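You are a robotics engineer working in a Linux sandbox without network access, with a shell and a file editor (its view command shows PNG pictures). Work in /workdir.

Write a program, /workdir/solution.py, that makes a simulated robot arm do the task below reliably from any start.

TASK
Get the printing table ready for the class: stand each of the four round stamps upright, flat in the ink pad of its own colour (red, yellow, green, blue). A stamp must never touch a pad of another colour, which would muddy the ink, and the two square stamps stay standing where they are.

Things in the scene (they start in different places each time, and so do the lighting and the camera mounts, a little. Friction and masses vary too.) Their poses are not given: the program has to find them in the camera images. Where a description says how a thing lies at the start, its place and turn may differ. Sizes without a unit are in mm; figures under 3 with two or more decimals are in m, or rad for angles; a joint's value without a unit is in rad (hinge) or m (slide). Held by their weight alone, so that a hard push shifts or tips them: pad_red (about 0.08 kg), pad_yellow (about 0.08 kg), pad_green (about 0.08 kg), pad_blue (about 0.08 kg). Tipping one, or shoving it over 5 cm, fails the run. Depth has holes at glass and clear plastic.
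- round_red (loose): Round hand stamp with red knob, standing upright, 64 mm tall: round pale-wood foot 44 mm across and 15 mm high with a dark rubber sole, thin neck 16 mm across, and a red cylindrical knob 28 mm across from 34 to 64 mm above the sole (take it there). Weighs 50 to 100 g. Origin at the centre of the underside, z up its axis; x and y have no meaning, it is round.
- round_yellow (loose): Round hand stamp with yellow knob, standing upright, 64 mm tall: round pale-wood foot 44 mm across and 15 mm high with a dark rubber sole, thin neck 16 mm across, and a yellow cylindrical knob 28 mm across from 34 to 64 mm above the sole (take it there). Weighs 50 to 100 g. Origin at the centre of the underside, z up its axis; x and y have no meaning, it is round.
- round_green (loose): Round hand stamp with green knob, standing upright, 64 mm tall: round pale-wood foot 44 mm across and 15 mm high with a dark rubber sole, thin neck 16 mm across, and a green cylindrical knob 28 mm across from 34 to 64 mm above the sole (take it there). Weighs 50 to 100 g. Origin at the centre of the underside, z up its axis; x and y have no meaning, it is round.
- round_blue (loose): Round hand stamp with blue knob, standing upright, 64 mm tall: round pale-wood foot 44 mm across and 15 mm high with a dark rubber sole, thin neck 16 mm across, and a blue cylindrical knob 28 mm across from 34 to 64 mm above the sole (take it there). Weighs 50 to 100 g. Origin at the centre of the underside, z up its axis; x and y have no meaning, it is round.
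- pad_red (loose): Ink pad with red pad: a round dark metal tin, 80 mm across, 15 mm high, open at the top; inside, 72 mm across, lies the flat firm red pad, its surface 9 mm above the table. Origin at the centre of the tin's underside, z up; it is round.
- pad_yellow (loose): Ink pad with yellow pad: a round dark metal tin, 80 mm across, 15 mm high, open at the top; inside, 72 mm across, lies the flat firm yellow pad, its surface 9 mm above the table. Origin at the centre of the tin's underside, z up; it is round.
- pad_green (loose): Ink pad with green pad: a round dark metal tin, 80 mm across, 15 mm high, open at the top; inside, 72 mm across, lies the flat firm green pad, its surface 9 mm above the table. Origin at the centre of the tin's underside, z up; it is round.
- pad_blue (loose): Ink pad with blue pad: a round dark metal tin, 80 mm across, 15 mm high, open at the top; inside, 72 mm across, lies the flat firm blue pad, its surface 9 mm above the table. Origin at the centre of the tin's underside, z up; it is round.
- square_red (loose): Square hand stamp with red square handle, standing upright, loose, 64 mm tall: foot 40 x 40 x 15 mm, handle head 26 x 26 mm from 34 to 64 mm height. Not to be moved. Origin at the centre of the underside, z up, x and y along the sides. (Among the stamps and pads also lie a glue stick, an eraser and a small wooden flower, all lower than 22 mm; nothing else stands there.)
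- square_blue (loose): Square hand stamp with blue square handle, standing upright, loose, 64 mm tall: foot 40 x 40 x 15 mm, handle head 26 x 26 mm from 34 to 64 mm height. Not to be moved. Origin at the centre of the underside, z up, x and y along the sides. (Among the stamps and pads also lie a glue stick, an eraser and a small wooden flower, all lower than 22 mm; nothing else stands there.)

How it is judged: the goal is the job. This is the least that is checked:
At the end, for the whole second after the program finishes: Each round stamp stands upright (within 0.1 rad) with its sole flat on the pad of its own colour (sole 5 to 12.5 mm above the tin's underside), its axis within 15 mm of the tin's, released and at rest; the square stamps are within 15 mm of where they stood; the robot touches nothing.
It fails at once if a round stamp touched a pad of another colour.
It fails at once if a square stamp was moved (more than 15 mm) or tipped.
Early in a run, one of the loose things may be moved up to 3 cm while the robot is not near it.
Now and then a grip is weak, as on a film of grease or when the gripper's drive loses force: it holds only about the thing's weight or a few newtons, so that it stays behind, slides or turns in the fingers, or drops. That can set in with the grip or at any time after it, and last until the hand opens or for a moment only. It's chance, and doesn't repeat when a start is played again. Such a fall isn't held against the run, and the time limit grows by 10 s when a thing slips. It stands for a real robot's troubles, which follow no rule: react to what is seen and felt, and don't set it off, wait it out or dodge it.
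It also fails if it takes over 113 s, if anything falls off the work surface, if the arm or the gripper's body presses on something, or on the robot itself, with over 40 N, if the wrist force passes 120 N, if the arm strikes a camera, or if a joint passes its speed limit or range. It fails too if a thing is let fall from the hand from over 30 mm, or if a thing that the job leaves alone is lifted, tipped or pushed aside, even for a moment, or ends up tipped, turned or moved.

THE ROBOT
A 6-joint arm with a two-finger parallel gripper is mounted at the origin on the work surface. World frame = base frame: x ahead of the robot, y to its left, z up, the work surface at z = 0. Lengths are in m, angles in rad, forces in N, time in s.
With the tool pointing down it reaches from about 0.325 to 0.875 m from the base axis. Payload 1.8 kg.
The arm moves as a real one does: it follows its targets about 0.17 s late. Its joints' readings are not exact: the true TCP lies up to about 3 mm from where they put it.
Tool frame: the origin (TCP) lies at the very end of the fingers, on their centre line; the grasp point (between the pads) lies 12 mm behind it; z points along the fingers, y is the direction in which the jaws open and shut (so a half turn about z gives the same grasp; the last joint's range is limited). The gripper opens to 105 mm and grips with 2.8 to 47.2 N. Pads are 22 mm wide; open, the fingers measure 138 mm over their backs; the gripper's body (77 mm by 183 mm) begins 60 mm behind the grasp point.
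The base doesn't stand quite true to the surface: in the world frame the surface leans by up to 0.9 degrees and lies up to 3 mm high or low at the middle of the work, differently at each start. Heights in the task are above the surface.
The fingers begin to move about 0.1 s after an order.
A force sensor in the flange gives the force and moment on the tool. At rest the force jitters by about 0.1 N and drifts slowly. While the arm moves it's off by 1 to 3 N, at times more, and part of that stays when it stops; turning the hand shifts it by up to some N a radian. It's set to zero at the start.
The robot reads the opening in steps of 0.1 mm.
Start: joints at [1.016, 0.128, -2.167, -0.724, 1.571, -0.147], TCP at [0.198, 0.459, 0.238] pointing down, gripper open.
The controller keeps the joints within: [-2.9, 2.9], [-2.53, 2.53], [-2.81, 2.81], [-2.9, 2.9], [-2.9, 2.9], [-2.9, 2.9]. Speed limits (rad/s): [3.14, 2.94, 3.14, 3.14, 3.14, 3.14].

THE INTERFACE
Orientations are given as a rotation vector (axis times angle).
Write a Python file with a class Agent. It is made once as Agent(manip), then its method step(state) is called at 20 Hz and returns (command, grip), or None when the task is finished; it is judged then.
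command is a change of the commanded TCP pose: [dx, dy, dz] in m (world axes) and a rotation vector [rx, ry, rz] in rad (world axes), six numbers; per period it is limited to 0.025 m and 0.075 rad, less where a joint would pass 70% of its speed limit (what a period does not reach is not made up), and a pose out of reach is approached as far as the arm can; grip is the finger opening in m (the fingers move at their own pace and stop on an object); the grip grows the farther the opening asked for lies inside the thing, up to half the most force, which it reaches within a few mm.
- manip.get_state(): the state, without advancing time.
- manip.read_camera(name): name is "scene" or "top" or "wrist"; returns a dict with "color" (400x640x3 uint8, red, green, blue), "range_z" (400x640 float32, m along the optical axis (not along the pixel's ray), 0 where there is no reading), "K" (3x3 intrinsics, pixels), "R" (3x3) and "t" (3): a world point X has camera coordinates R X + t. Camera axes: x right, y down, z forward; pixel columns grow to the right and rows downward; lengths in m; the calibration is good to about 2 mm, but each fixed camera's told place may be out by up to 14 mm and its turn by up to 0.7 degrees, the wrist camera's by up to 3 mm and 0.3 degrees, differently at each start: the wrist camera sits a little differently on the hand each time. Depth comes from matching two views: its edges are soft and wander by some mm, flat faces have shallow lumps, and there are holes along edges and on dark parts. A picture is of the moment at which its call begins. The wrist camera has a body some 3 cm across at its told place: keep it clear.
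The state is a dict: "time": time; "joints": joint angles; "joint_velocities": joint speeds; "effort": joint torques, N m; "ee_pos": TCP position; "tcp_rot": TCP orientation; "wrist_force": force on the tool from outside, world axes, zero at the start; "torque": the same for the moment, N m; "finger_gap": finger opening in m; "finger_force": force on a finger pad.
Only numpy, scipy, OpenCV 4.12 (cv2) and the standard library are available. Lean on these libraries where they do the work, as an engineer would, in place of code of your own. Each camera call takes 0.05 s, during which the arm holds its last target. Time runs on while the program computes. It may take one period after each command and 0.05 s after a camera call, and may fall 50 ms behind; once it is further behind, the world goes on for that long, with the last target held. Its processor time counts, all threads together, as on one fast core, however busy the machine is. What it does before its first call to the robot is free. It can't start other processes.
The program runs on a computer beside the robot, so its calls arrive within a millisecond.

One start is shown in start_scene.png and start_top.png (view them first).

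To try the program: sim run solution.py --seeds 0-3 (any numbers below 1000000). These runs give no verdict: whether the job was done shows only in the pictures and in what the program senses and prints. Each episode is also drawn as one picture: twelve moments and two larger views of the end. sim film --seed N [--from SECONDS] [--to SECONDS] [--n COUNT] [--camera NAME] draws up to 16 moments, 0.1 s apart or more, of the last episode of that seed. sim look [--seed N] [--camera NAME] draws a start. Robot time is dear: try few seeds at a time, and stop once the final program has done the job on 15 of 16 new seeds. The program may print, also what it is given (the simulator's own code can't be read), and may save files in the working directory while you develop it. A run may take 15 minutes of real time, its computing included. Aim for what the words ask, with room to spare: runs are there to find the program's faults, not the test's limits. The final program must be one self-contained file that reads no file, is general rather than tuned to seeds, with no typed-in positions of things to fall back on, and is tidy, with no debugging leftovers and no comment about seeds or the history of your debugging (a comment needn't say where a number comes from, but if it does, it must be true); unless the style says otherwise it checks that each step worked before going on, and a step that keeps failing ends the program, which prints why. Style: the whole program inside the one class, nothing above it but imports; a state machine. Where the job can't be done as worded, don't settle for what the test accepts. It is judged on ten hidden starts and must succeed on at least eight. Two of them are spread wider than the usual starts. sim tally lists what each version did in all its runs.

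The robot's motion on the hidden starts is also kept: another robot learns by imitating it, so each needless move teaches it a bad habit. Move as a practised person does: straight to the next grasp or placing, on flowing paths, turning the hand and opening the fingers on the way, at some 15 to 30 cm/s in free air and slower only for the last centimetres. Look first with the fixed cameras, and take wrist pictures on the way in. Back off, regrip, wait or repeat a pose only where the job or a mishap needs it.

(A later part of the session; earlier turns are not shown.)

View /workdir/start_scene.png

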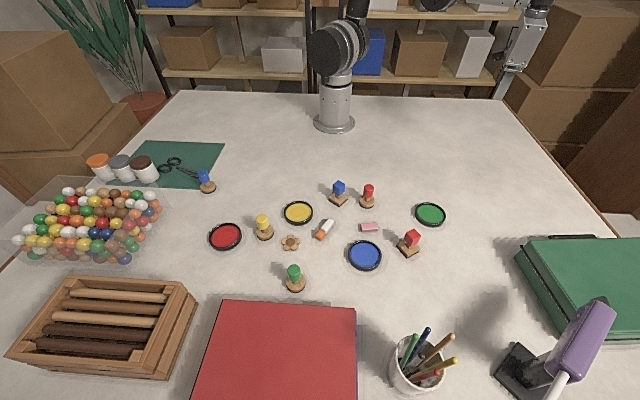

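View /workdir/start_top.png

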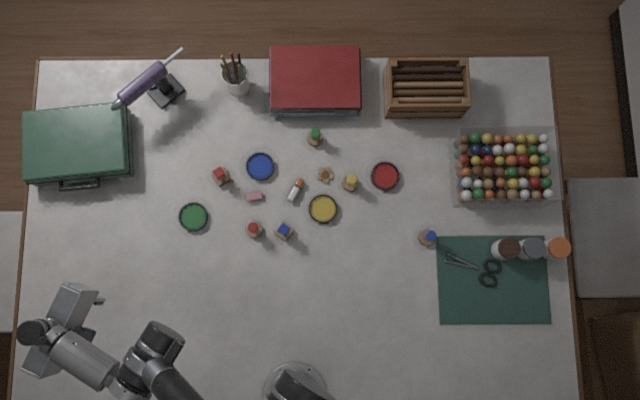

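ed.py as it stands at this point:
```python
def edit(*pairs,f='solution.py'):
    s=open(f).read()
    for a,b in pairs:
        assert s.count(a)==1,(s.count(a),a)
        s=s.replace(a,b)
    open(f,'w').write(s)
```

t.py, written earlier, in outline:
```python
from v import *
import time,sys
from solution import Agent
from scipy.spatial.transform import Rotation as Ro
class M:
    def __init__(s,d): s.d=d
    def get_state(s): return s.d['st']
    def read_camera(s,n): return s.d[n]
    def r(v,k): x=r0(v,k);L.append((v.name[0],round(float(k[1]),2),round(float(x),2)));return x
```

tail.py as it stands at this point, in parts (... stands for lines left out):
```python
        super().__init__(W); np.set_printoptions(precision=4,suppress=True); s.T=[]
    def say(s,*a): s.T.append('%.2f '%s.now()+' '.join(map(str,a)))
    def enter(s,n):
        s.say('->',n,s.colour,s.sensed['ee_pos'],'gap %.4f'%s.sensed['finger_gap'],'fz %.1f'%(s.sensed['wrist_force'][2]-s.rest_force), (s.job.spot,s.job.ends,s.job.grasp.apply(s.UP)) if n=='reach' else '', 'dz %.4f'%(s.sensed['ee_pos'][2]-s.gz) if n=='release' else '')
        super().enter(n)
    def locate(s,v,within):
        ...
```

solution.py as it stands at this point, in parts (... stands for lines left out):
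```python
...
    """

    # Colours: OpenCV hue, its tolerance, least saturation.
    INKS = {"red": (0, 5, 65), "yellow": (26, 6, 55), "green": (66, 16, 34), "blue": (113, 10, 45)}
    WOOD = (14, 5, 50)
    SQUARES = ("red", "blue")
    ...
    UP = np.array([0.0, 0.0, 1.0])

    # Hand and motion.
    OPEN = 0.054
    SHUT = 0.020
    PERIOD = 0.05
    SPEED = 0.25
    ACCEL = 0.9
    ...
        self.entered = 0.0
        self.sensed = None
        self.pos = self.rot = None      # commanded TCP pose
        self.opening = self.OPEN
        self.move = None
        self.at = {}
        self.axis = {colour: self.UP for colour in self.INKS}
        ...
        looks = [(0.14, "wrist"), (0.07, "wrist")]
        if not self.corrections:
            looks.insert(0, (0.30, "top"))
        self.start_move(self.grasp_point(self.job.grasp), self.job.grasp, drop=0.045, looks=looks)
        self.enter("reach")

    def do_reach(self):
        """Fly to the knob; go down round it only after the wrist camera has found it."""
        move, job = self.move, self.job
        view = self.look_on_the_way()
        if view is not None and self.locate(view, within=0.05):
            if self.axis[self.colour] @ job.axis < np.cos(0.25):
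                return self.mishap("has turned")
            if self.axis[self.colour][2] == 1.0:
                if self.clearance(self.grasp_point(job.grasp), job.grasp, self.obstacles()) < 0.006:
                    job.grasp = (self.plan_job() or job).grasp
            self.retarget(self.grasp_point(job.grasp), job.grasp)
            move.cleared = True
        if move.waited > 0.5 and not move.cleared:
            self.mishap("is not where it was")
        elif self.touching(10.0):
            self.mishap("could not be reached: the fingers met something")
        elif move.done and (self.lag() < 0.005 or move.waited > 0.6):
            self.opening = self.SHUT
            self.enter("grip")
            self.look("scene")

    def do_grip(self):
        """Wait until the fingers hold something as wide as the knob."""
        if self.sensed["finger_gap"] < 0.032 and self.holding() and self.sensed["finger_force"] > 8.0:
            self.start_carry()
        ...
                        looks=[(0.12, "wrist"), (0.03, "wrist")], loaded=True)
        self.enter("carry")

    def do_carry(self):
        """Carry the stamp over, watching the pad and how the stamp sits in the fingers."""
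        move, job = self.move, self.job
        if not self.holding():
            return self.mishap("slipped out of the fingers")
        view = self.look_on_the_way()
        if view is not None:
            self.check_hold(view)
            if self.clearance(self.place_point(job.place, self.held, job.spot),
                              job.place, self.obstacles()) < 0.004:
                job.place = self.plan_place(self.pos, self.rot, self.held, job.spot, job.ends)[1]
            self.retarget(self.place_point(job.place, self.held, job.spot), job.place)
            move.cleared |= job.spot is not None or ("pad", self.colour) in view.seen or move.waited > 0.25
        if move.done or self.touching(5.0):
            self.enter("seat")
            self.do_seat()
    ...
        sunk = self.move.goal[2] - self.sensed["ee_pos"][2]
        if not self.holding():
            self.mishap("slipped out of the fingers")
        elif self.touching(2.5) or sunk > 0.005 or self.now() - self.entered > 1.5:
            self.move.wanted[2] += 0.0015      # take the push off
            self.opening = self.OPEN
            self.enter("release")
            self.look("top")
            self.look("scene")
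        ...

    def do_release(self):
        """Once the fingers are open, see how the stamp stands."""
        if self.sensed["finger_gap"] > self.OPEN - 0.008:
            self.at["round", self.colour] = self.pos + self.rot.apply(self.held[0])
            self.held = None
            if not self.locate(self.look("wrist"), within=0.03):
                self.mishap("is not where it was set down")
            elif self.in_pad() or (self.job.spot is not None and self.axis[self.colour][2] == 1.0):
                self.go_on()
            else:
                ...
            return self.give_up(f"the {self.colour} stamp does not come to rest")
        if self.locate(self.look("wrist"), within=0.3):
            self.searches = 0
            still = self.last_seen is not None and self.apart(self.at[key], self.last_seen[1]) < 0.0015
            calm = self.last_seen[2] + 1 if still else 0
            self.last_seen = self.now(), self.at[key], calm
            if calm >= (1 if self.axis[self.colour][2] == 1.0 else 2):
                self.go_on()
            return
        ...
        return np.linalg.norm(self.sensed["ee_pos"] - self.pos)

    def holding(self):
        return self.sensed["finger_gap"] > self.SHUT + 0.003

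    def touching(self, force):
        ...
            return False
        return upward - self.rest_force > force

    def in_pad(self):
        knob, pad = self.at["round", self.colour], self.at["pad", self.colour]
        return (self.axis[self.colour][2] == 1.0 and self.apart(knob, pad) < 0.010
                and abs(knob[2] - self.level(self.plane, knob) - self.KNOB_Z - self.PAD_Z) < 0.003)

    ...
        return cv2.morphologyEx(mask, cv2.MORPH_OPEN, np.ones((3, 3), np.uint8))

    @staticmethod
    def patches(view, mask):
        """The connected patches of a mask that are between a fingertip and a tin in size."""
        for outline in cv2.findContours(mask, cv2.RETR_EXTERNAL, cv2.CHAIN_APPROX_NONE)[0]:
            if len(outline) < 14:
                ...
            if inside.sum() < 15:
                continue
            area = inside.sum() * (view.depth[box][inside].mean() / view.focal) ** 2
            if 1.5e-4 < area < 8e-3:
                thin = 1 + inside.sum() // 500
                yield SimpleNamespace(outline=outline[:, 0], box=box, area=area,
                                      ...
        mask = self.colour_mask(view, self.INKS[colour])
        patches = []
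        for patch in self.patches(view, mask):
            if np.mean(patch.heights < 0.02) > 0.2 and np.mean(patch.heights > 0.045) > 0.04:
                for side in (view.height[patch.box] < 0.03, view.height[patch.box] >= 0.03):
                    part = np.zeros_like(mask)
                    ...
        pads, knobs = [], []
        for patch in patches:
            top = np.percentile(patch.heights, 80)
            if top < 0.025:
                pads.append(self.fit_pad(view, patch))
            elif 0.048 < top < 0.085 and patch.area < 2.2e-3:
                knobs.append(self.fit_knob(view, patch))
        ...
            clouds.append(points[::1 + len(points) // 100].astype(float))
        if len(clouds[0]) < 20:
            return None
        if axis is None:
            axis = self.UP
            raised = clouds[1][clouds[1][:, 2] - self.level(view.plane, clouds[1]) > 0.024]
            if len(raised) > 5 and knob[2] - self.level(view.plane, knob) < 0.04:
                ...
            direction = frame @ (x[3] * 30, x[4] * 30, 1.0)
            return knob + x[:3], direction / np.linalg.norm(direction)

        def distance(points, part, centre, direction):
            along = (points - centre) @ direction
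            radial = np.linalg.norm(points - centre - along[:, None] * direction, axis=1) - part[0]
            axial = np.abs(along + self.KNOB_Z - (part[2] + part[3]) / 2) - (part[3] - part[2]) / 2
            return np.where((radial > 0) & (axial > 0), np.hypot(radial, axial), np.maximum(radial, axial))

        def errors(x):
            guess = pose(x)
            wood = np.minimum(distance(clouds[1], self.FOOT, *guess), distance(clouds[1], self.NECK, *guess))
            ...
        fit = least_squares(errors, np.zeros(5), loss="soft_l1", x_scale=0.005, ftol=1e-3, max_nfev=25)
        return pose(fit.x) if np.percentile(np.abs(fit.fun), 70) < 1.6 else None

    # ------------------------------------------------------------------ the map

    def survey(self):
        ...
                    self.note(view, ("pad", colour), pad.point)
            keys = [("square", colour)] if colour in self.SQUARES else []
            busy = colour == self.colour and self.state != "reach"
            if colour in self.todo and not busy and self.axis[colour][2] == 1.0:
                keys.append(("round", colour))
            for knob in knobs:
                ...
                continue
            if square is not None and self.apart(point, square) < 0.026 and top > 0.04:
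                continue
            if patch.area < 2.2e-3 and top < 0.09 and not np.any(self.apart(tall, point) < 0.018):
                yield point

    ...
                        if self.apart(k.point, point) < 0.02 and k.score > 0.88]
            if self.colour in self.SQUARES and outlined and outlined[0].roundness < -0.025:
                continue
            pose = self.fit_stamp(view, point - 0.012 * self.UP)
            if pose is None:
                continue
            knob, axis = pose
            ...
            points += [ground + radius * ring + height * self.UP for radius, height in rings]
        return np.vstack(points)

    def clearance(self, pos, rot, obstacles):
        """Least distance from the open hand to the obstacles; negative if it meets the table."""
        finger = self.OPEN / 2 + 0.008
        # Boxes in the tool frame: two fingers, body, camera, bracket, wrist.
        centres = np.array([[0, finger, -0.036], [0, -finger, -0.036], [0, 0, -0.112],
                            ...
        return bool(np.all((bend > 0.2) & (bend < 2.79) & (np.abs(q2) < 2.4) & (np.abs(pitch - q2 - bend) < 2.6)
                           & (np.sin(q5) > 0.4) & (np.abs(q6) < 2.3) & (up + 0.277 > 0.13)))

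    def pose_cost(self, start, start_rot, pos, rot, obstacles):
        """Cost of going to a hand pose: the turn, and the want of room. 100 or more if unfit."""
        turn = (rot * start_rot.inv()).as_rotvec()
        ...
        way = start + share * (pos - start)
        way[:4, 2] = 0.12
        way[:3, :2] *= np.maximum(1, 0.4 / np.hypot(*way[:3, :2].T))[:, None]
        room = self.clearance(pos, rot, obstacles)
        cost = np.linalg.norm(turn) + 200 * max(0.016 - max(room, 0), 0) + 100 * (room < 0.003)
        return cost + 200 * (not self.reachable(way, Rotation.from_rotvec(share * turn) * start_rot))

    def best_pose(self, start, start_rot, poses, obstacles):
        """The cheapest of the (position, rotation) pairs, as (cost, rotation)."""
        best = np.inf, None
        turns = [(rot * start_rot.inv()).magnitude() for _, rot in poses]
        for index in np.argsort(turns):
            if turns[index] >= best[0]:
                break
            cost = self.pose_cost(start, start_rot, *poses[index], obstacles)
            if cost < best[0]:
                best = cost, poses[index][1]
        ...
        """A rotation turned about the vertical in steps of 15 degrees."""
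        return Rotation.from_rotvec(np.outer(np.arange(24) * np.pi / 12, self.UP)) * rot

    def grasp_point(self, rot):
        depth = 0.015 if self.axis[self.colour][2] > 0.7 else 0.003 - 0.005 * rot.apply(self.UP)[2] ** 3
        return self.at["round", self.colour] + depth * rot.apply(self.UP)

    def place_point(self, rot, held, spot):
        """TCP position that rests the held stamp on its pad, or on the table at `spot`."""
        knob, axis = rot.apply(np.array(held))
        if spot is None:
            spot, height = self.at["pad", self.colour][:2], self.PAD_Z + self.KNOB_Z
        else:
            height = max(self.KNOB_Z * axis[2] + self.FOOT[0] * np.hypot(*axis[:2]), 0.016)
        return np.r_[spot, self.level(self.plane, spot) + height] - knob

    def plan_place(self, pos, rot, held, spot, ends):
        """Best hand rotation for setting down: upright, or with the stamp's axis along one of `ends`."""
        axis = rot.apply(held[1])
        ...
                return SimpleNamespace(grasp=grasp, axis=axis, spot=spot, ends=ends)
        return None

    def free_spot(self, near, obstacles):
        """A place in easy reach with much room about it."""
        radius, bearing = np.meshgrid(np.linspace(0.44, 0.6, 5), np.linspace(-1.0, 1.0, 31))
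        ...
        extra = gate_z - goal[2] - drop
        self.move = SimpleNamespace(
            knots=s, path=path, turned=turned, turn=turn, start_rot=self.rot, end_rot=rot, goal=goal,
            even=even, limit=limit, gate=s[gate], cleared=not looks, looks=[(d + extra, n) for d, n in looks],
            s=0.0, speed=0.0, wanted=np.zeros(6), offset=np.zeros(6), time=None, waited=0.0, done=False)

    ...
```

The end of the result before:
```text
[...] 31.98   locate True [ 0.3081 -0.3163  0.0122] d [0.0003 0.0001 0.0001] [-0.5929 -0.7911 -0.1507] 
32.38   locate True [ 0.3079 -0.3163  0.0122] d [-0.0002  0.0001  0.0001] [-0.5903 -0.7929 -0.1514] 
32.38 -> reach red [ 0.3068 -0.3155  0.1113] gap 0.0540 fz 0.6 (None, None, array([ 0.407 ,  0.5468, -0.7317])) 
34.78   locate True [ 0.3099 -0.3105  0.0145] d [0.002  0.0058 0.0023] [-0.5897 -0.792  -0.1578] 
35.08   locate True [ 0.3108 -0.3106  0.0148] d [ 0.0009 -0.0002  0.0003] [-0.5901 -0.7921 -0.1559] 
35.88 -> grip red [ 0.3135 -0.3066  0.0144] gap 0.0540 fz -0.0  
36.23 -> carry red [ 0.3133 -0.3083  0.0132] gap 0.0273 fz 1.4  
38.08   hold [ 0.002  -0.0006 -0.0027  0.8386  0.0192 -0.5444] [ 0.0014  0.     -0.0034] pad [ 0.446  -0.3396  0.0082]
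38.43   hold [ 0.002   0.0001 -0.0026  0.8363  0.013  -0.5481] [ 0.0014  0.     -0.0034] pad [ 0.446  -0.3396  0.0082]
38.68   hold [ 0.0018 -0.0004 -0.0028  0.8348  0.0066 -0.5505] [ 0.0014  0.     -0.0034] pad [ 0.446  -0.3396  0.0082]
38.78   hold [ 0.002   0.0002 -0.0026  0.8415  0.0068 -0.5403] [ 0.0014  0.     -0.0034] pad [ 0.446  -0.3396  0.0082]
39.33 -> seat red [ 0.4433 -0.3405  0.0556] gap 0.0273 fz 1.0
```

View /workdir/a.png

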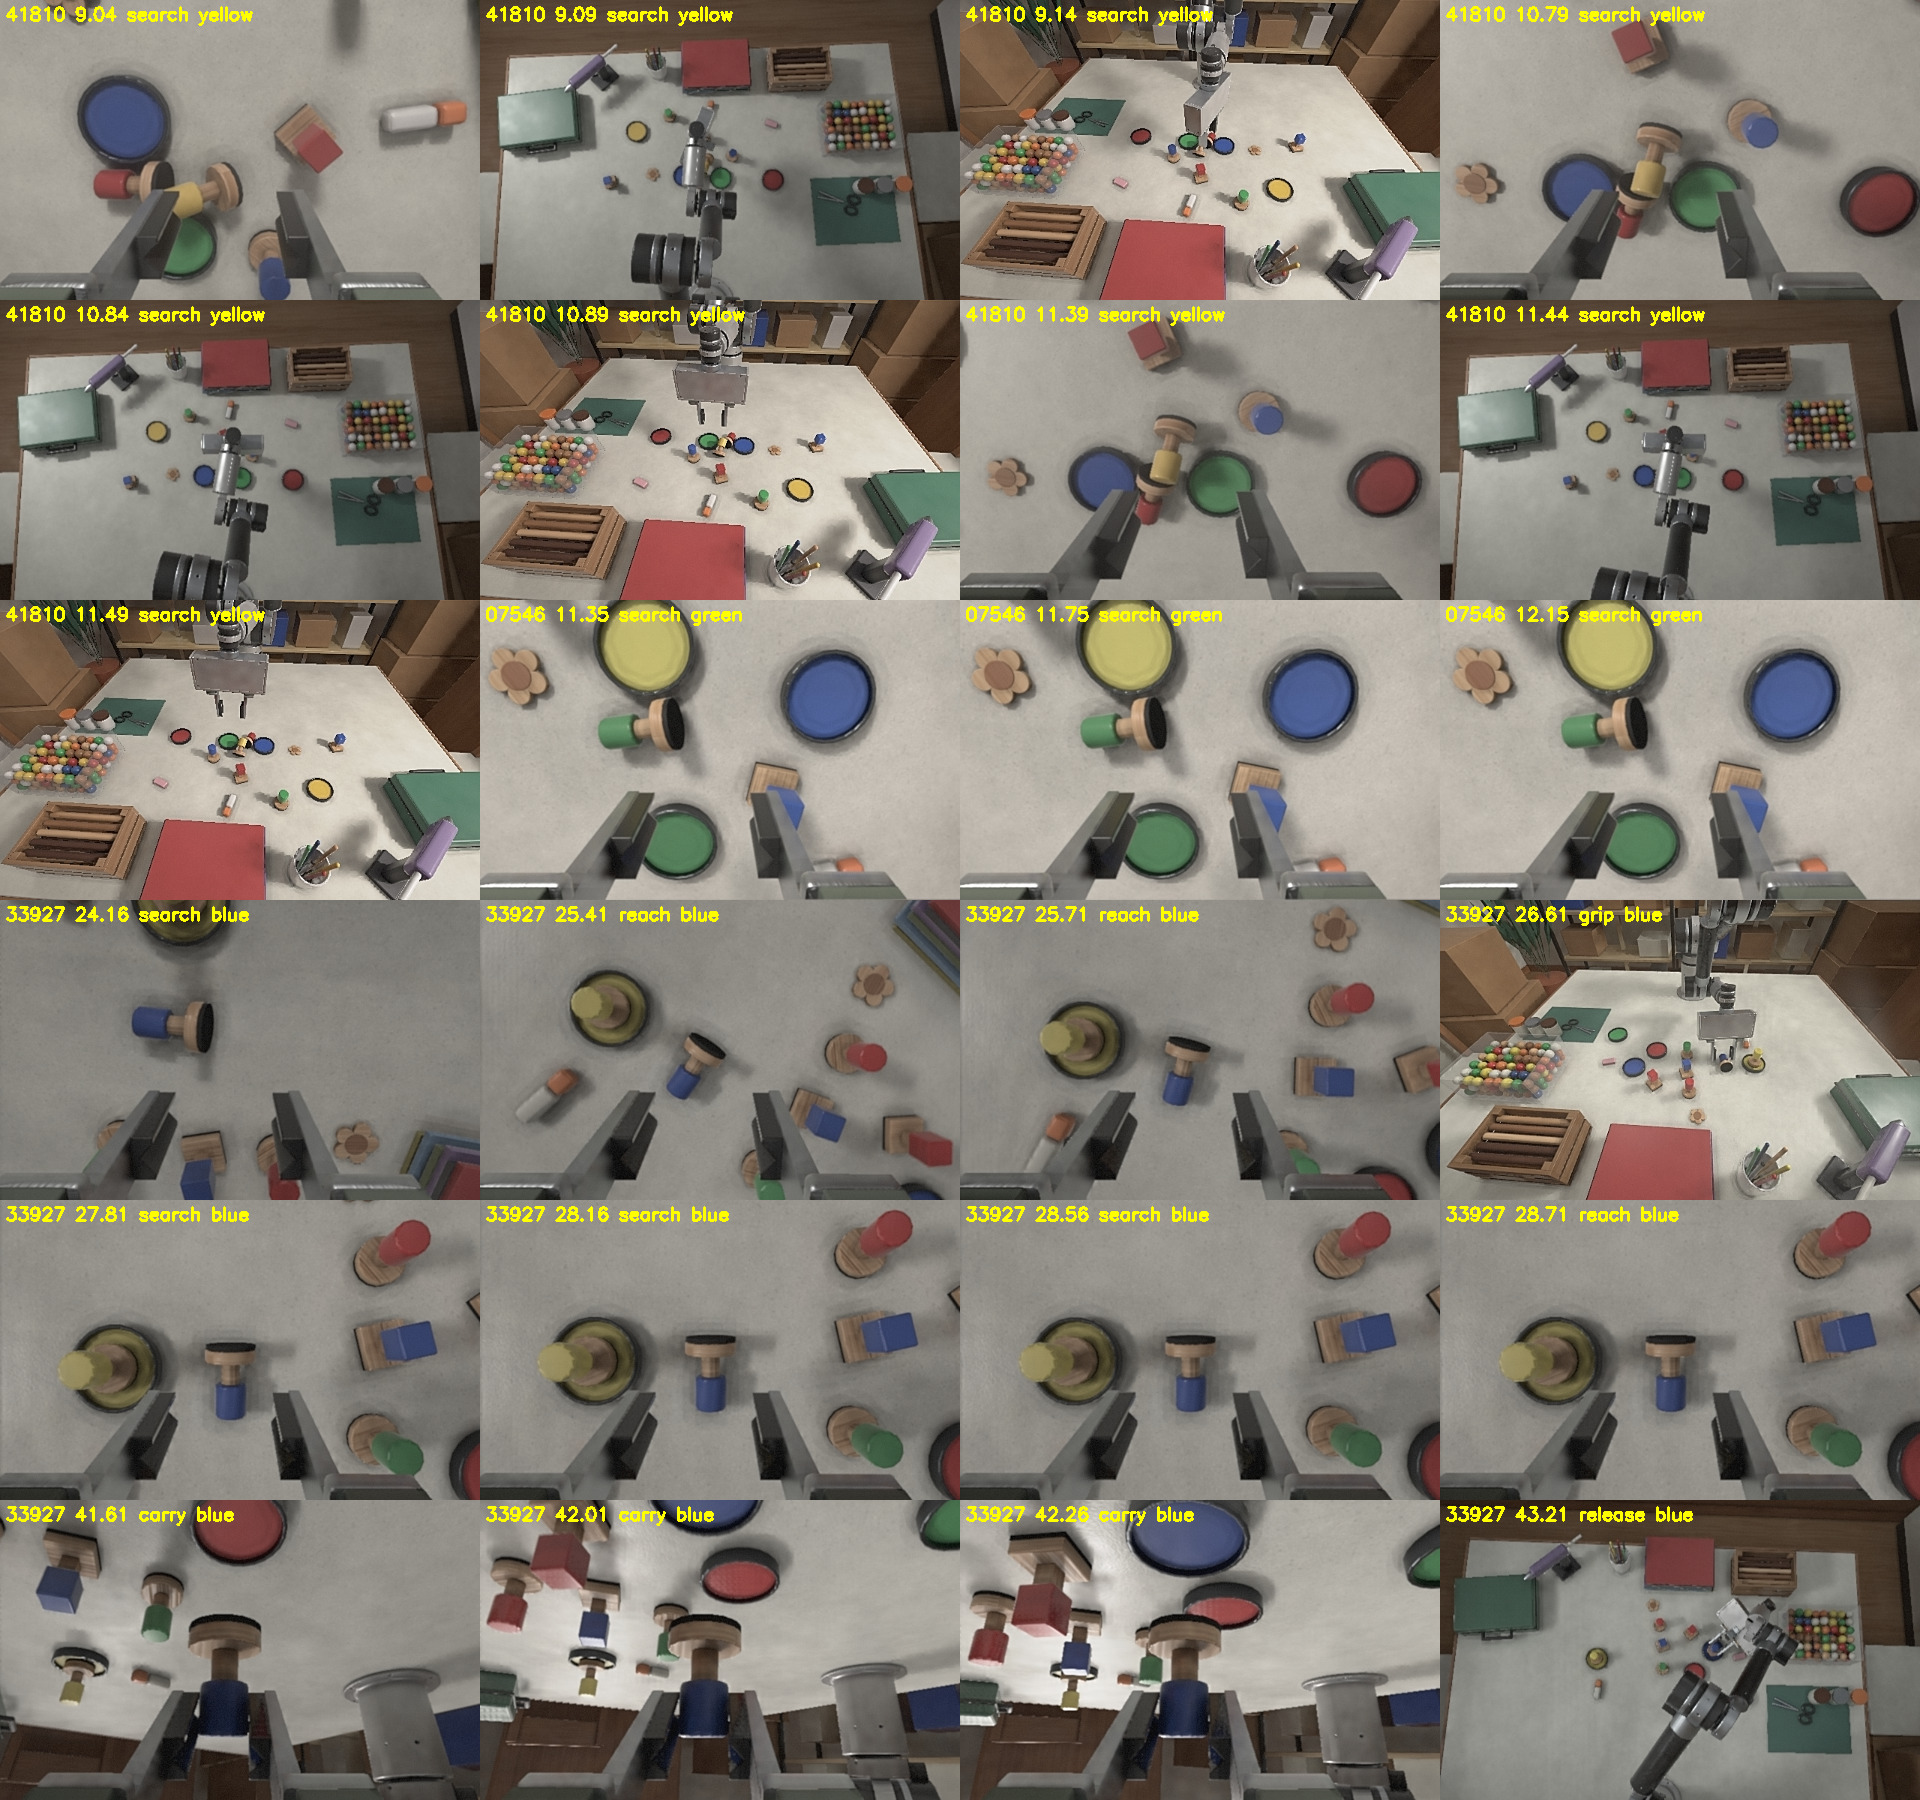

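```bash
cd /workdir; python3 - <<'E'
from ed import edit
s=open('solution.py').read()
def span(a,b): i=s.index(a); return s[i:s.index(b,i)]
edit(
('''    OPEN = 0.054
    SHUT = 0.020
''','''    OPEN = 0.060
    SQUEEZE = 0.008
'''),
('"green": (66, 16, 34)','"green": (63, 12, 34)'),
('''        self.start_move(self.grasp_point(self.job.grasp), self.job.grasp, drop=0.045, looks=looks)
''','''        self.start_move(self.grasp_point(self.job), self.job.grasp, drop=0.045, looks=looks)
'''),
('''        view = self.look_on_the_way()
        if view is not None and self.locate''','''        if move.s > move.risen and self.sensed["ee_pos"][2] > 0.085 or move.s >= move.gate:
            self.opening = job.opening
        view = self.look_on_the_way()
        if view is not None and self.locate'''),
(span('            if self.axis[self.colour][2] == 1.0:\n                if self.clearance','            move.cleared = True'),
'''            if job.axis[2] > 0.9 and self.upright(self.colour):
                if self.clearance(self.grasp_point(job), job.grasp, job.opening, self.obstacles()) < 0.008:
                    job.grasp = (self.plan_job() or job).grasp
            self.retarget(self.grasp_point(job), job.grasp)
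'''),
('self.opening = self.SHUT','self.opening = job.width - self.SQUEEZE'),
(span('        """Wait until the fingers hold','    def do_carry'),
'''        """Wait until the fingers press on something of the expected width."""
        if self.holding() and self.sensed["finger_gap"] < self.job.width + 0.005:
            if self.sensed["finger_force"] > 8.0 or self.now() - self.entered > 0.6:
                self.start_carry()
        elif self.now() - self.entered > 0.9:
            self.mishap("was missed")

    def start_carry(self):
        pos, rot = self.tcp()
        job = self.job
        self.held = rot.inv().apply([self.at["round", self.colour] - pos, self.axis[self.colour]])
        self.held[0, 1] = job.knob[1]       # the jaws have centred it
        job.place = self.plan_place(self.pos, self.rot, self.held, job)[1]
        self.start_move(self.place_point(job.place, self.held, job.spot), job.place, drop=0.018,
                        looks=[(0.12, "wrist"), (0.03, "wrist")], loaded=True)
        self.enter("carry")

'''),
('''                              job.place, self.obstacles()) < 0.004:
                job.place = self.plan_place(self.pos, self.rot, self.held, job.spot, job.ends)[1]''',
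'''                              job.place, job.opening, self.obstacles()) < 0.006:
                job.place = self.plan_place(self.pos, self.rot, self.held, job)[1]'''),
('        if move.done or self.touching(5.0):','        if self.landed() or move.done:'),
('elif self.touching(2.5) or sunk','elif self.landed() or sunk'),
('''            self.move.wanted[2] += 0.0015      # take the push off
            self.opening = self.OPEN
''','''            self.start_move(np.r_[self.pos[:2], self.sensed["ee_pos"][2] - 0.002], self.rot)
            self.opening = self.job.opening
'''),
('> self.OPEN - 0.008:','> self.job.width + 0.007:'),
('(self.job.spot is not None and self.axis[self.colour][2] == 1.0)','(self.job.spot is not None and self.upright(self.colour))'),
('''        self.opening = self.OPEN
        self.start_move(np.r_[self.pos[:2], max(self.pos[2], 0.11)]''','''        self.opening = self.job.opening
        self.start_move(np.r_[self.pos[:2], max(self.pos[2], 0.11)]'''),
('(1 if self.axis[self.colour][2] == 1.0 else 2)','(1 if self.upright(self.colour) else 2)'),
('self.last_seen[1]) < 0.0015','self.last_seen[1]) < 0.002'),
('> self.SHUT + 0.003','> self.job.width - self.SQUEEZE + 0.003'),
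('''    def in_pad(self):
''','''    def landed(self):
        """Whether the held stamp bears on something. The higher the hand, the more proof it takes."""
        above = self.sensed["ee_pos"][2] - self.move.goal[2]
        return self.touching(np.interp(above, [0.002, 0.025], [2.5, 10.0]))

    def upright(self, colour):
        return self.axis[colour][2] > np.cos(0.1)

    def in_pad(self):
'''),
('(self.axis[self.colour][2] == 1.0 and self.apart(knob, pad)','(self.upright(self.colour) and self.apart(knob, pad)'),
('not busy and self.axis[colour][2] == 1.0','not busy and self.upright(colour)'),
('''    def patches(view, mask):
        """The connected patches of a mask that are between a fingertip and a tin in size."""''',
'''    def patches(view, mask):
        """The connected patches of a mask, specks left out."""'''),
('if 1.5e-4 < area < 8e-3:','if area > 1.5e-4:'),
('np.mean(patch.heights > 0.045) > 0.04:','np.sum(patch.heights > 0.045) > 2:'),
('''            if top < 0.025:
''','''            if top < 0.025 and patch.area < 8e-3:
'''),
(span('        if axis is None:\n            axis = self.UP','        def distance('),
'''        starts = [self.UP if axis is None else axis]
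        raised = clouds[1][clouds[1][:, 2] - self.level(view.plane, clouds[1]) > 0.024]
        if axis is None and len(raised) > 5:
            lying = clouds[0].mean(0) - raised.mean(0)
            starts = [lying] if knob[2] - self.level(view.plane, knob) < 0.035 else [self.UP, lying]
            if self.state == "search" or not self.upright(self.colour):
                starts += [self.axis[self.colour], *((np.cos(a), np.sin(a), 0) for a in range(6))]

        def pose(x, frame):
            direction = frame @ (x[3] * 30, x[4] * 30, 1.0)
            return knob + x[:3], direction / np.linalg.norm(direction)

'''),
(span('        def errors(x):','    # ------------------------------------------------------------------ the map'),
'''        def errors(x, frame):
            guess = pose(x, frame)
            wood = np.minimum(distance(clouds[1], self.FOOT, *guess), distance(clouds[1], self.NECK, *guess))
            return np.concatenate([distance(clouds[0], self.KNOB, *guess), wood]) * 1000

        best, best_share = None, 0.45
        for start in starts:
            frame = self.turn_between(self.UP, start).as_matrix()
            fit = least_squares(errors, np.zeros(5), loss="cauchy", f_scale=2.0, x_scale=0.005,
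                                ftol=1e-3, max_nfev=25, args=(frame,))
            on_knob, on_wood = np.split(np.abs(fit.fun) < 1.8, [len(clouds[0])])
            share = on_wood.mean() if len(on_wood) > 10 else 0.5
            centre, direction = pose(fit.x, frame)
            behind = np.linalg.norm(centre - view.eye) - np.linalg.norm(clouds[0].mean(0) - view.eye)
            if on_knob.mean() > 0.7 and share > best_share and behind > 0.006:
                best, best_share = (centre, direction), share
                if share > 0.7:
                    break
        return best

'''),
('''            if patch.area < 2.2e-3 and top < 0.09''','''            if view.name == "wrist" and patch.area < 4.5e-4:
                continue
            if patch.area < 2.2e-3 and top < 0.09'''),
('''            pose = self.fit_stamp(view, point - 0.012 * self.UP)
''','''            ray = point - view.eye
            pose = self.fit_stamp(view, point + 0.013 * ray / np.linalg.norm(ray))
'''),
('''    def clearance(self, pos, rot, obstacles):''','''    def clearance(self, pos, rot, opening, obstacles):'''),
('finger = self.OPEN / 2','finger = opening / 2'),
('def pose_cost(self, start, start_rot, pos, rot, obstacles)','def pose_cost(self, start, start_rot, pos, rot, opening, obstacles)'),
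('room = self.clearance(pos, rot, obstacles)','room = self.clearance(pos, rot, opening, obstacles)'),
('def best_pose(self, start, start_rot, poses, obstacles)','def best_pose(self, start, start_rot, poses, opening)'),
('        best = np.inf, None\n','        best, obstacles = (np.inf, None), self.obstacles()\n'),
('*poses[index], obstacles)','*poses[index], opening, obstacles)'),
(span('    def grasp_point','    def place_point'),'''    def grasp_point(self, job):
        return self.at["round", self.colour] - job.grasp.apply(job.knob)

'''),
('''            height = max(self.KNOB_Z * axis[2] + self.FOOT[0] * np.hypot(*axis[:2]), 0.016)
''','''            height = max((self.KNOB_Z - z) * axis[2] + part[0] * np.hypot(*axis[:2])
                         for part in (self.FOOT, self.KNOB) for z in part[2:])
'''),
(span('    def plan_place','    def free_spot'),'''    def plan_place(self, pos, rot, held, job):
        """Cost and hand rotation for setting down: upright, or lying along one of the job's headings."""
        axis = rot.apply(held[1])
        if job.headings is None:
            options = self.spun(self.turn_between(axis, self.UP) * rot)
        else:
            options = Rotation.from_rotvec(np.outer(job.headings - np.arctan2(axis[1], axis[0]), self.UP)) * rot
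        return self.best_pose(pos, rot, [(self.place_point(r, held, job.spot), r) for r in options], job.opening)

    def new_job(self, grasp, knob, width, opening):
        """A grasp: hand rotation, the knob's place in the tool frame, width held, opening beforehand."""
        return SimpleNamespace(grasp=grasp, knob=np.array(knob), width=width, opening=opening,
                               axis=self.axis[self.colour], place=None, spot=None, headings=None)

    def plan_job(self):
        """Choose the grasp of the current stamp, and where it goes. None if no grasp fits."""
        knob, axis = self.at["round", self.colour], self.axis[self.colour]
        if axis[2] < 0.9:
            return self.plan_rescue(knob, axis)
        options = self.spun(self.turn_between(self.rot.apply(self.UP), -self.UP) * self.rot)
        poses = [(knob - 0.015 * axis, rot) for rot in self.turn_between(self.UP, axis) * options]
        for opening in (self.OPEN, 0.044):
            cost, grasp = self.best_pose(self.pos, self.rot, poses, opening)
            if cost < 100:
                return self.new_job(grasp, (0, 0, -0.015), 2 * self.KNOB[0], opening)
        return None

    def plan_rescue(self, knob, axis):
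        """The job for a fallen stamp.

        It is taken by the knob with the hand leaning that way, and set up with the hand leaning
        the other way: in its pad if there is room, else on a free spot. If the hand can't lean
        where it lies, it is first laid on the free spot, crosswise to the arm. For that it may
        also be taken from end to end, which keeps the fingertips above the rims of the tins.
        """
        obstacles = self.obstacles()
        heading, tilt = np.arctan2(axis[1], axis[0]), np.arccos(axis[2])
        jobs = []
        for side in (1, -1):
            for lean in (-0.3, 0.0, 0.3, 0.6, 0.75, 0.9):
                grasp = Rotation.from_euler("ZYZ", [heading, np.pi + lean, np.arccos(side)])
                jobs += [self.new_job(grasp, (0, 0, -0.003 - 0.005 * np.cos(lean) ** 3), 2 * self.KNOB[0], opening)
                         for opening in (0.054, 0.044)]
            if abs(axis[2]) < 0.6:
                grasp = Rotation.from_euler("ZYZ", [heading, np.pi / 2 + tilt, side * np.pi / 2])
                from_middle = grasp.inv().apply(axis) * (self.KNOB_Z - self.KNOB[3] / 2)
                jobs += [self.new_job(grasp, from_middle + (0, 0, above), self.KNOB[3], 0.086)
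                         for above in (-0.003, 0.005)]
        grasps = [(self.pose_cost(self.pos, self.rot, self.grasp_point(job), job.grasp, job.opening, obstacles)
                   + (job.opening < 0.05) + (job.knob[2] > 0), job) for job in jobs]
        free = self.free_spot(knob, obstacles)
        crosswise = np.arctan2(free[1], free[0]) + np.array([-1.4, 1.4])
        for spot, headings in ((None, None), (free, None), (free, crosswise)):
            plans = []
            for cost, job in grasps:
                held = job.knob, job.grasp.inv().apply(axis)
                if cost < 100 and (headings is not None or held[1][2] < -np.cos(1.05)):
                    job.spot, job.headings = spot, headings
                    plans.append((cost + self.plan_place(self.grasp_point(job), job.grasp, held, job)[0], job))
            cost, job = min(plans, key=lambda plan: plan[0], default=(np.inf, None))
            if cost < 100:
                return job
        return None

'''),
('gate=s[gate], cleared','risen=s[risen], gate=s[gate],\n            cleared'),
)
edit(("s.job.spot,s.job.ends,","s.job.spot,s.job.headings,s.job.opening,s.job.knob,"),f='tail.py')
E
cat > t5.py <<'E'
from t import *
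# replay the recorded pictures through look/locate
for i in sys.argv[1:]:
    L,P=load(i);m=M(dict(top=P[0][4],scene=P[1][4],st=L[0][0]));a=Agent(m);a.step(L[0][0]);print(i)
    for n,state,col,st,c in P[2:]:
        m.d.update({'st':st,n:c});a.state,a.colour=state,col;t=time.process_time();v=a.look(n)
        if n=='wrist' and state!='carry':
            r=a.locate(v,1);k=a.at['round',col]
            print('%.2f'%st['time'],state,col,r,*((k,a.axis[col].round(2)) if r else ()),'%.3f'%(time.process_time()-t),end=' ')
            if r and a.in_pad() and col in a.todo: a.todo.remove(col)
            if r and state=='search':
                a.pos,a.rot=a.tcp();t=time.process_time();j=a.plan_job();print(j and (j.opening,j.knob,j.spot,j.grasp.apply(a.UP).round(2)),'%.2f'%(time.process_time()-t),end='')
            print()
E
python3 t5.py 41810 07546 59921 33927
```

```text
41810
2.19 reach red True [0.5937 0.1099 0.0453] [0. 0. 1.] 0.151 
2.49 reach red True [0.5913 0.1107 0.0455] [0. 0. 1.] 0.053 
4.84 search red True [0.4174 0.0199 0.0152] [-0.95  0.28 -0.14] 0.029 (0.086, array([-0.   , -0.017, -0.003]), array([ 0.2848, -0.3354]), array([ 0.14, -0.04, -0.99])) 0.01
5.24 search red True [0.4178 0.0192 0.0155] [-0.95  0.27 -0.14] 0.033 (0.086, array([ 0.   , -0.017, -0.003]), array([ 0.2848, -0.3354]), array([ 0.14, -0.04, -0.99])) 0.01
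5.59 search red True [0.4183 0.0192 0.0154] [-0.95  0.27 -0.15] 0.029 (0.086, array([-0.   , -0.017, -0.003]), array([ 0.2848, -0.3354]), array([ 0.14, -0.04, -0.99])) 0.01
6.29 reach yellow True [ 0.5629 -0.2016  0.0468] [0. 0. 1.] 0.030 
6.59 reach yellow False 0.020 
9.04 search yellow True [ 0.4719 -0.0058  0.0435] [-0.78  0.26  0.56] 0.031 (0.054, array([ 0.    ,  0.    , -0.0074]), None, array([ 0.28, -0.09, -0.96])) 0.02
10.79 search yellow True [ 0.4716 -0.0063  0.0432] [-0.8   0.24  0.56] 0.056 (0.054, array([ 0.    ,  0.    , -0.0074]), None, array([ 0.28, -0.09, -0.96])) 0.04
11.39 search yellow True [ 0.4716 -0.0058  0.0433] [-0.79  0.24  0.56] 0.042 (0.054, array([ 0.    ,  0.    , -0.0074]), None, array([ 0.28, -0.09, -0.96])) 0.04
12.34 search yellow True [ 0.4717 -0.0062  0.0432] [-0.8   0.24  0.56] 0.047 (0.054, array([ 0.    ,  0.    , -0.0074]), None, array([ 0.28, -0.08, -0.96])) 0.03
12.94 search yellow True [ 0.4717 -0.006   0.0432] [-0.8   0.24  0.55] 0.049 (0.054, array([ 0.    ,  0.    , -0.0074]), None, array([ 0.28, -0.09, -0.96])) 0.04
07546
1.65 reach red True [0.4762 0.2014 0.0479] [0. 0. 1.] 0.135 
1.90 reach red True [0.4752 0.2022 0.0483] [0. 0. 1.] 0.043 
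4.00 search red True [0.5241 0.1868 0.048 ] [0. 0. 1.] 0.043 (0.06, array([ 0.   ,  0.   , -0.015]), None, array([-0., -0., -1.])) 0.00
4.40 search red True [0.5235 0.1869 0.048 ] [0. 0. 1.] 0.040 (0.06, array([ 0.   ,  0.   , -0.015]), None, array([-0.,  0., -1.])) 0.00
4.50 reach red True [0.5237 0.1868 0.048 ] [0. 0. 1.] 0.044 
4.90 reach red True [0.5229 0.1873 0.0479] [0. 0. 1.] 0.049 
8.10 release red True [0.646  0.1364 0.0551] [0. 0. 1.] 0.051 
8.70 reach green True [0.6223 0.0267 0.0454] [0. 0. 1.] 0.045 
9.00 reach green True [0.6215 0.0267 0.0455] [0. 0. 1.] 0.047 
11.35 search green True [ 0.4594 -0.0435  0.0142] [-0.96  0.24 -0.14] 0.049 (0.086, array([-0.   , -0.017, -0.003]), array([0.4087, 0.3216]), array([ 0.14, -0.03, -0.99])) 0.02
11.75 search green True [ 0.4584 -0.0429  0.014 ] [-0.96  0.24 -0.14] 0.041 (0.086, array([ 0.   , -0.017, -0.003]), array([0.4087, 0.3216]), array([ 0.14, -0.03, -0.99])) 0.02
12.15 search green True [ 0.4583 -0.0431  0.0141] [-0.96  0.23 -0.14] 0.041 (0.086, array([-0.   , -0.017, -0.003]), array([0.4087, 0.3216]), array([ 0.14, -0.03, -0.99])) 0.02
13.35 reach yellow True [ 0.4475 -0.3966  0.0447] [0. 0. 1.] 0.037 
13.65 reach yellow True [ 0.4482 -0.3964  0.045 ] [0. 0. 1.] 0.040 
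17.85 release yellow True [0.5116 0.0101 0.0562] [0. 0. 1.] 0.060 
18.45 reach blue True [0.4534 0.1038 0.0487] [0. 0. 1.] 0.042 
18.75 reach blue True [0.4538 0.1032 0.0484] [0. 0. 1.] 0.047 
22.30 release blue True [ 0.6349 -0.0883  0.0539] [0. 0. 1.] 0.054 
59921
1.53 reach green True [0.4625 0.215  0.0438] [0. 0. 1.] 0.101 
1.83 reach green True [0.4639 0.215  0.0435] [0. 0. 1.] 0.042 
3.63 search green True [0.464  0.2142 0.0432] [0. 0. 1.] 0.042 (0.06, array([ 0.   ,  0.   , -0.015]), None, array([ 0., -0., -1.])) 0.00
4.03 search green True [0.4651 0.213  0.0432] [0. 0. 1.] 0.037 (0.06, array([ 0.   ,  0.   , -0.015]), None, array([-0.,  0., -1.])) 0.00
4.43 search green True [0.4638 0.2145 0.0435] [0. 0. 1.] 0.039 (0.06, array([ 0.   ,  0.   , -0.015]), None, array([-0., -0., -1.])) 0.00
4.53 reach green True [0.4648 0.2131 0.0432] [0. 0. 1.] 0.034 
4.88 reach green True [0.4649 0.2136 0.0434] [0. 0. 1.] 0.040 
8.93 release green True [ 0.7026 -0.013   0.0539] [0. 0. 1.] 0.055 
9.83 reach yellow False 0.033 
10.13 reach yellow True [ 0.5119 -0.051   0.0449] [0. 0. 1.] 0.048 
12.48 search yellow True [ 0.5063 -0.0058  0.0448] [0. 0. 1.] 0.048 (0.06, array([ 0.   ,  0.   , -0.015]), None, array([-0., -0., -1.])) 0.00
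12.88 search yellow True [ 0.5062 -0.0057  0.0448] [0. 0. 1.] 0.049 (0.06, array([ 0.   ,  0.   , -0.015]), None, array([ 0.,  0., -1.])) 0.00
13.03 reach yellow True [ 0.506  -0.0055  0.0448] [0. 0. 1.] 0.047 
13.38 reach yellow True [ 0.506  -0.0065  0.0447] [0. 0. 1.] 0.049 
15.43 search yellow True [ 0.5041 -0.006   0.0447] [0. 0. 1.] 0.050 (0.06, array([ 0.   ,  0.   , -0.015]), None, array([ 0.,  0., -1.])) 0.00
15.78 search yellow True [ 0.504  -0.0058  0.0448] [0. 0. 1.] 0.051 (0.06, array([ 0.   ,  0.   , -0.015]), None, array([-0., -0., -1.])) 0.00
15.88 reach yellow True [ 0.5042 -0.0058  0.0448] [0. 0. 1.] 0.049 
16.28 reach yellow True [ 0.5045 -0.0065  0.0447] [0. 0. 1.] 0.048 
19.23 release yellow True [0.5536 0.1001 0.0528] [0. 0. 1.] 0.052 
19.88 reach red True [0.6688 0.0926 0.0447] [0. 0. 1.] 0.042 
20.18 reach red True [0.671  0.093  0.0449] [0. 0. 1.] 0.042 
22.73 search red True [ 0.4972 -0.0464  0.0114] [-0.97  0.2  -0.17] 0.054 (0.086, array([-0.   , -0.017, -0.003]), array([ 0.3066, -0.3156]), array([ 0.16, -0.03, -0.99])) 0.03
23.08 search red True [ 0.4976 -0.0473  0.0114] [-0.97  0.18 -0.16] 0.050 (0.086, array([-0.   , -0.017, -0.003]), array([ 0.3066, -0.3156]), array([ 0.16, -0.03, -0.99])) 0.03
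23.43 search red True [ 0.4974 -0.047   0.0113] [-0.97  0.19 -0.16] 0.045 (0.086, array([-0.   , -0.017, -0.003]), array([ 0.3066, -0.3156]), array([ 0.16, -0.03, -0.99])) 0.03
24.53 reach red True [ 0.4944 -0.0451  0.0116] [-0.97  0.2  -0.15] 0.056 
24.78 reach red True [ 0.4959 -0.0446  0.0119] [-0.97  0.18 -0.16] 0.055 
30.18 release red True [ 0.3082 -0.3155  0.0118] [-0.59 -0.79 -0.16] 0.034 
31.58 search red True [ 0.3078 -0.3164  0.0121] [-0.6  -0.79 -0.15] 0.037 (0.054, array([ 0.    ,  0.    , -0.0042]), None, array([ 0.47,  0.62, -0.62])) 0.02
31.93 search red True [ 0.3081 -0.3163  0.0122] [-0.59 -0.79 -0.15] 0.046 (0.054, array([ 0.   ,  0.   , -0.005]), None, array([ 0.41,  0.55, -0.73])) 0.02
32.33 search red True [ 0.3079 -0.3162  0.0123] [-0.59 -0.79 -0.15] 0.032 (0.054, array([ 0.   ,  0.   , -0.005]), None, array([ 0.41,  0.55, -0.73])) 0.01
34.73 reach red True [ 0.3099 -0.3105  0.0146] [-0.59 -0.79 -0.16] 0.029 
35.03 reach red True [ 0.3109 -0.3108  0.0148] [-0.59 -0.79 -0.16] 0.050 
40.13 release red True [ 0.4468 -0.3405  0.0522] [0. 0. 1.] 0.046 
41.73 reach blue False 0.025 
41.98 reach blue True [ 0.4501 -0.0992  0.045 ] [0. 0. 1.] 0.044 
33927
2.31 reach yellow True [0.5989 0.0744 0.0478] [0. 0. 1.] 0.129 
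2.61 reach yellow True [0.5986 0.0751 0.0474] [0. 0. 1.] 0.050 
4.71 search yellow True [0.5311 0.1864 0.0147] [-0.52  0.84 -0.16] 0.036 (0.054, array([ 0.   ,  0.   , -0.008]), array([0.3863, 0.3481]), array([-0.,  0., -1.])) 0.03
5.11 search yellow True [0.531  0.1866 0.0148] [-0.52  0.84 -0.16] 0.031 (0.054, array([ 0.   ,  0.   , -0.008]), array([0.3863, 0.3481]), array([-0.,  0., -1.])) 0.03
5.46 search yellow True [0.5306 0.1865 0.0149] [-0.53  0.84 -0.15] 0.035 (0.054, array([ 0.   ,  0.   , -0.008]), array([0.3863, 0.3481]), array([-0.,  0., -1.])) 0.03
6.21 reach yellow True [0.5307 0.1866 0.0149] [-0.54  0.83 -0.15] 0.035 
6.46 reach yellow True [0.5317 0.1867 0.0148] [-0.52  0.84 -0.15] 0.033 
10.81 release yellow True [0.387  0.349  0.0151] [-0.53  0.84 -0.15] 0.031 
12.21 search yellow True [0.3871 0.3491 0.0155] [-0.53  0.84 -0.15] 0.038 (0.054, array([ 0.   ,  0.   , -0.005]), None, array([ 0.36, -0.58, -0.73])) 0.03
12.61 search yellow True [0.387  0.349  0.0154] [-0.52  0.84 -0.15] 0.031 (0.054, array([ 0.   ,  0.   , -0.005]), None, array([ 0.36, -0.58, -0.73])) 0.03
13.01 search yellow True [0.387  0.3492 0.0154] [-0.51  0.85 -0.15] 0.036 (0.054, array([ 0.   ,  0.   , -0.005]), None, array([ 0.35, -0.58, -0.73])) 0.03
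13.66 reach yellow True [0.3869 0.3489 0.0156] [-0.53  0.83 -0.16] 0.039 
13.96 reach yellow True [0.3867 0.3491 0.0156] [-0.52  0.84 -0.16] 0.047 
19.06 release yellow True [0.4973 0.232  0.0561] [0. 0. 1.] 0.056 
20.21 reach blue True [0.5731 0.3211 0.047 ] [0. 0. 1.] 0.046 
20.51 reach blue True [0.5724 0.3173 0.0473] [0. 0. 1.] 0.044 
23.06 search blue True [0.4854 0.1286 0.0147] [-0.97 -0.19 -0.15] 0.050 (0.086, array([-0.   , -0.017, -0.003]), array([0.3623, 0.373 ]), array([ 0.15,  0.03, -0.99])) 0.02
23.41 search blue True [0.4861 0.1235 0.0145] [-0.98 -0.13 -0.15] 0.055 (0.086, array([-0.   , -0.017, -0.003]), array([0.3623, 0.373 ]), array([ 0.15,  0.02, -0.99])) 0.02
23.81 search blue True [0.4869 0.1237 0.0146] [-0.98 -0.13 -0.16] 0.043 (0.086, array([-0.   , -0.017, -0.003]), array([0.3623, 0.373 ]), array([ 0.15,  0.02, -0.99])) 0.02
24.16 search blue True [0.487  0.1231 0.015 ] [-0.98 -0.14 -0.14] 0.044 (0.086, array([ 0.   , -0.017, -0.003]), array([0.3623, 0.373 ]), array([ 0.14,  0.02, -0.99])) 0.02
25.41 reach blue True [0.4852 0.1238 0.0147] [-0.98 -0.12 -0.15] 0.049 
25.71 reach blue True [0.4843 0.1238 0.0144] [-0.98 -0.13 -0.15] 0.043 
27.81 search blue True [0.4813 0.1237 0.0146] [-0.98 -0.13 -0.15] 0.028 (0.054, array([ 0.    ,  0.    , -0.0074]), array([0.3623, 0.373 ]), array([ 0.29,  0.04, -0.96])) 0.02
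28.16 search blue True [0.4805 0.1236 0.0145] [-0.98 -0.13 -0.14] 0.029 (0.054, array([ 0.    ,  0.    , -0.0074]), array([0.3623, 0.373 ]), array([ 0.29,  0.04, -0.96])) 0.02
28.56 search blue True [0.481  0.1239 0.0146] [-0.98 -0.13 -0.15] 0.029 (0.054, array([ 0.    ,  0.    , -0.0074]), array([0.3623, 0.373 ]), array([ 0.29,  0.04, -0.96])) 0.02
28.71 reach blue True [0.4813 0.1239 0.0145] [-0.98 -0.12 -0.15] 0.027 
29.21 reach blue True [0.4809 0.1246 0.0146] [-0.98 -0.11 -0.15] 0.029 
34.11 release blue True [0.3646 0.3733 0.0146] [-0.6   0.79 -0.15] 0.021 
35.51 search blue True [0.3638 0.3738 0.0146] [-0.58  0.8  -0.16] 0.021 (0.054, array([ 0.   ,  0.   , -0.005]), None, array([ 0.4 , -0.55, -0.73])) 0.02
35.91 search blue True [0.3638 0.374  0.0147] [-0.59  0.8  -0.15] 0.021 (0.054, array([ 0.   ,  0.   , -0.005]), None, array([ 0.4 , -0.55, -0.73])) 0.02
36.31 search blue True [0.3637 0.3739 0.0145] [-0.58  0.8  -0.16] 0.020 (0.054, array([ 0.   ,  0.   , -0.005]), None, array([ 0.4 , -0.55, -0.73])) 0.02
36.71 reach blue True [0.3639 0.3734 0.0146] [-0.59  0.79 -0.15] 0.020 
37.11 reach blue True [0.3645 0.3728 0.0146] [-0.59  0.79 -0.15] 0.023 
43.56 release blue True [ 0.5378 -0.1911  0.0578] [0. 0. 1.] 0.027 
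44.76 search blue True [ 0.5375 -0.191   0.0583] [0. 0. 1.] 0.029 (0.06, array([ 0.   ,  0.   , -0.015]), None, array([ 0.,  0., -1.])) 0.00
46.26 search blue True [ 0.5337 -0.1919  0.0572] [0. 0. 1.] 0.031 (0.06, array([ 0.   ,  0.   , -0.015]), None, array([ 0.,  0., -1.])) 0.00
46.66 search blue True [ 0.5334 -0.1921  0.057 ] [0. 0. 1.] 0.033 (0.06, array([ 0.   ,  0.   , -0.015]), None, array([-0.,  0., -1.])) 0.00
47.46 reach red True [0.6266 0.0073 0.0471] [0. 0. 1.] 0.029
```

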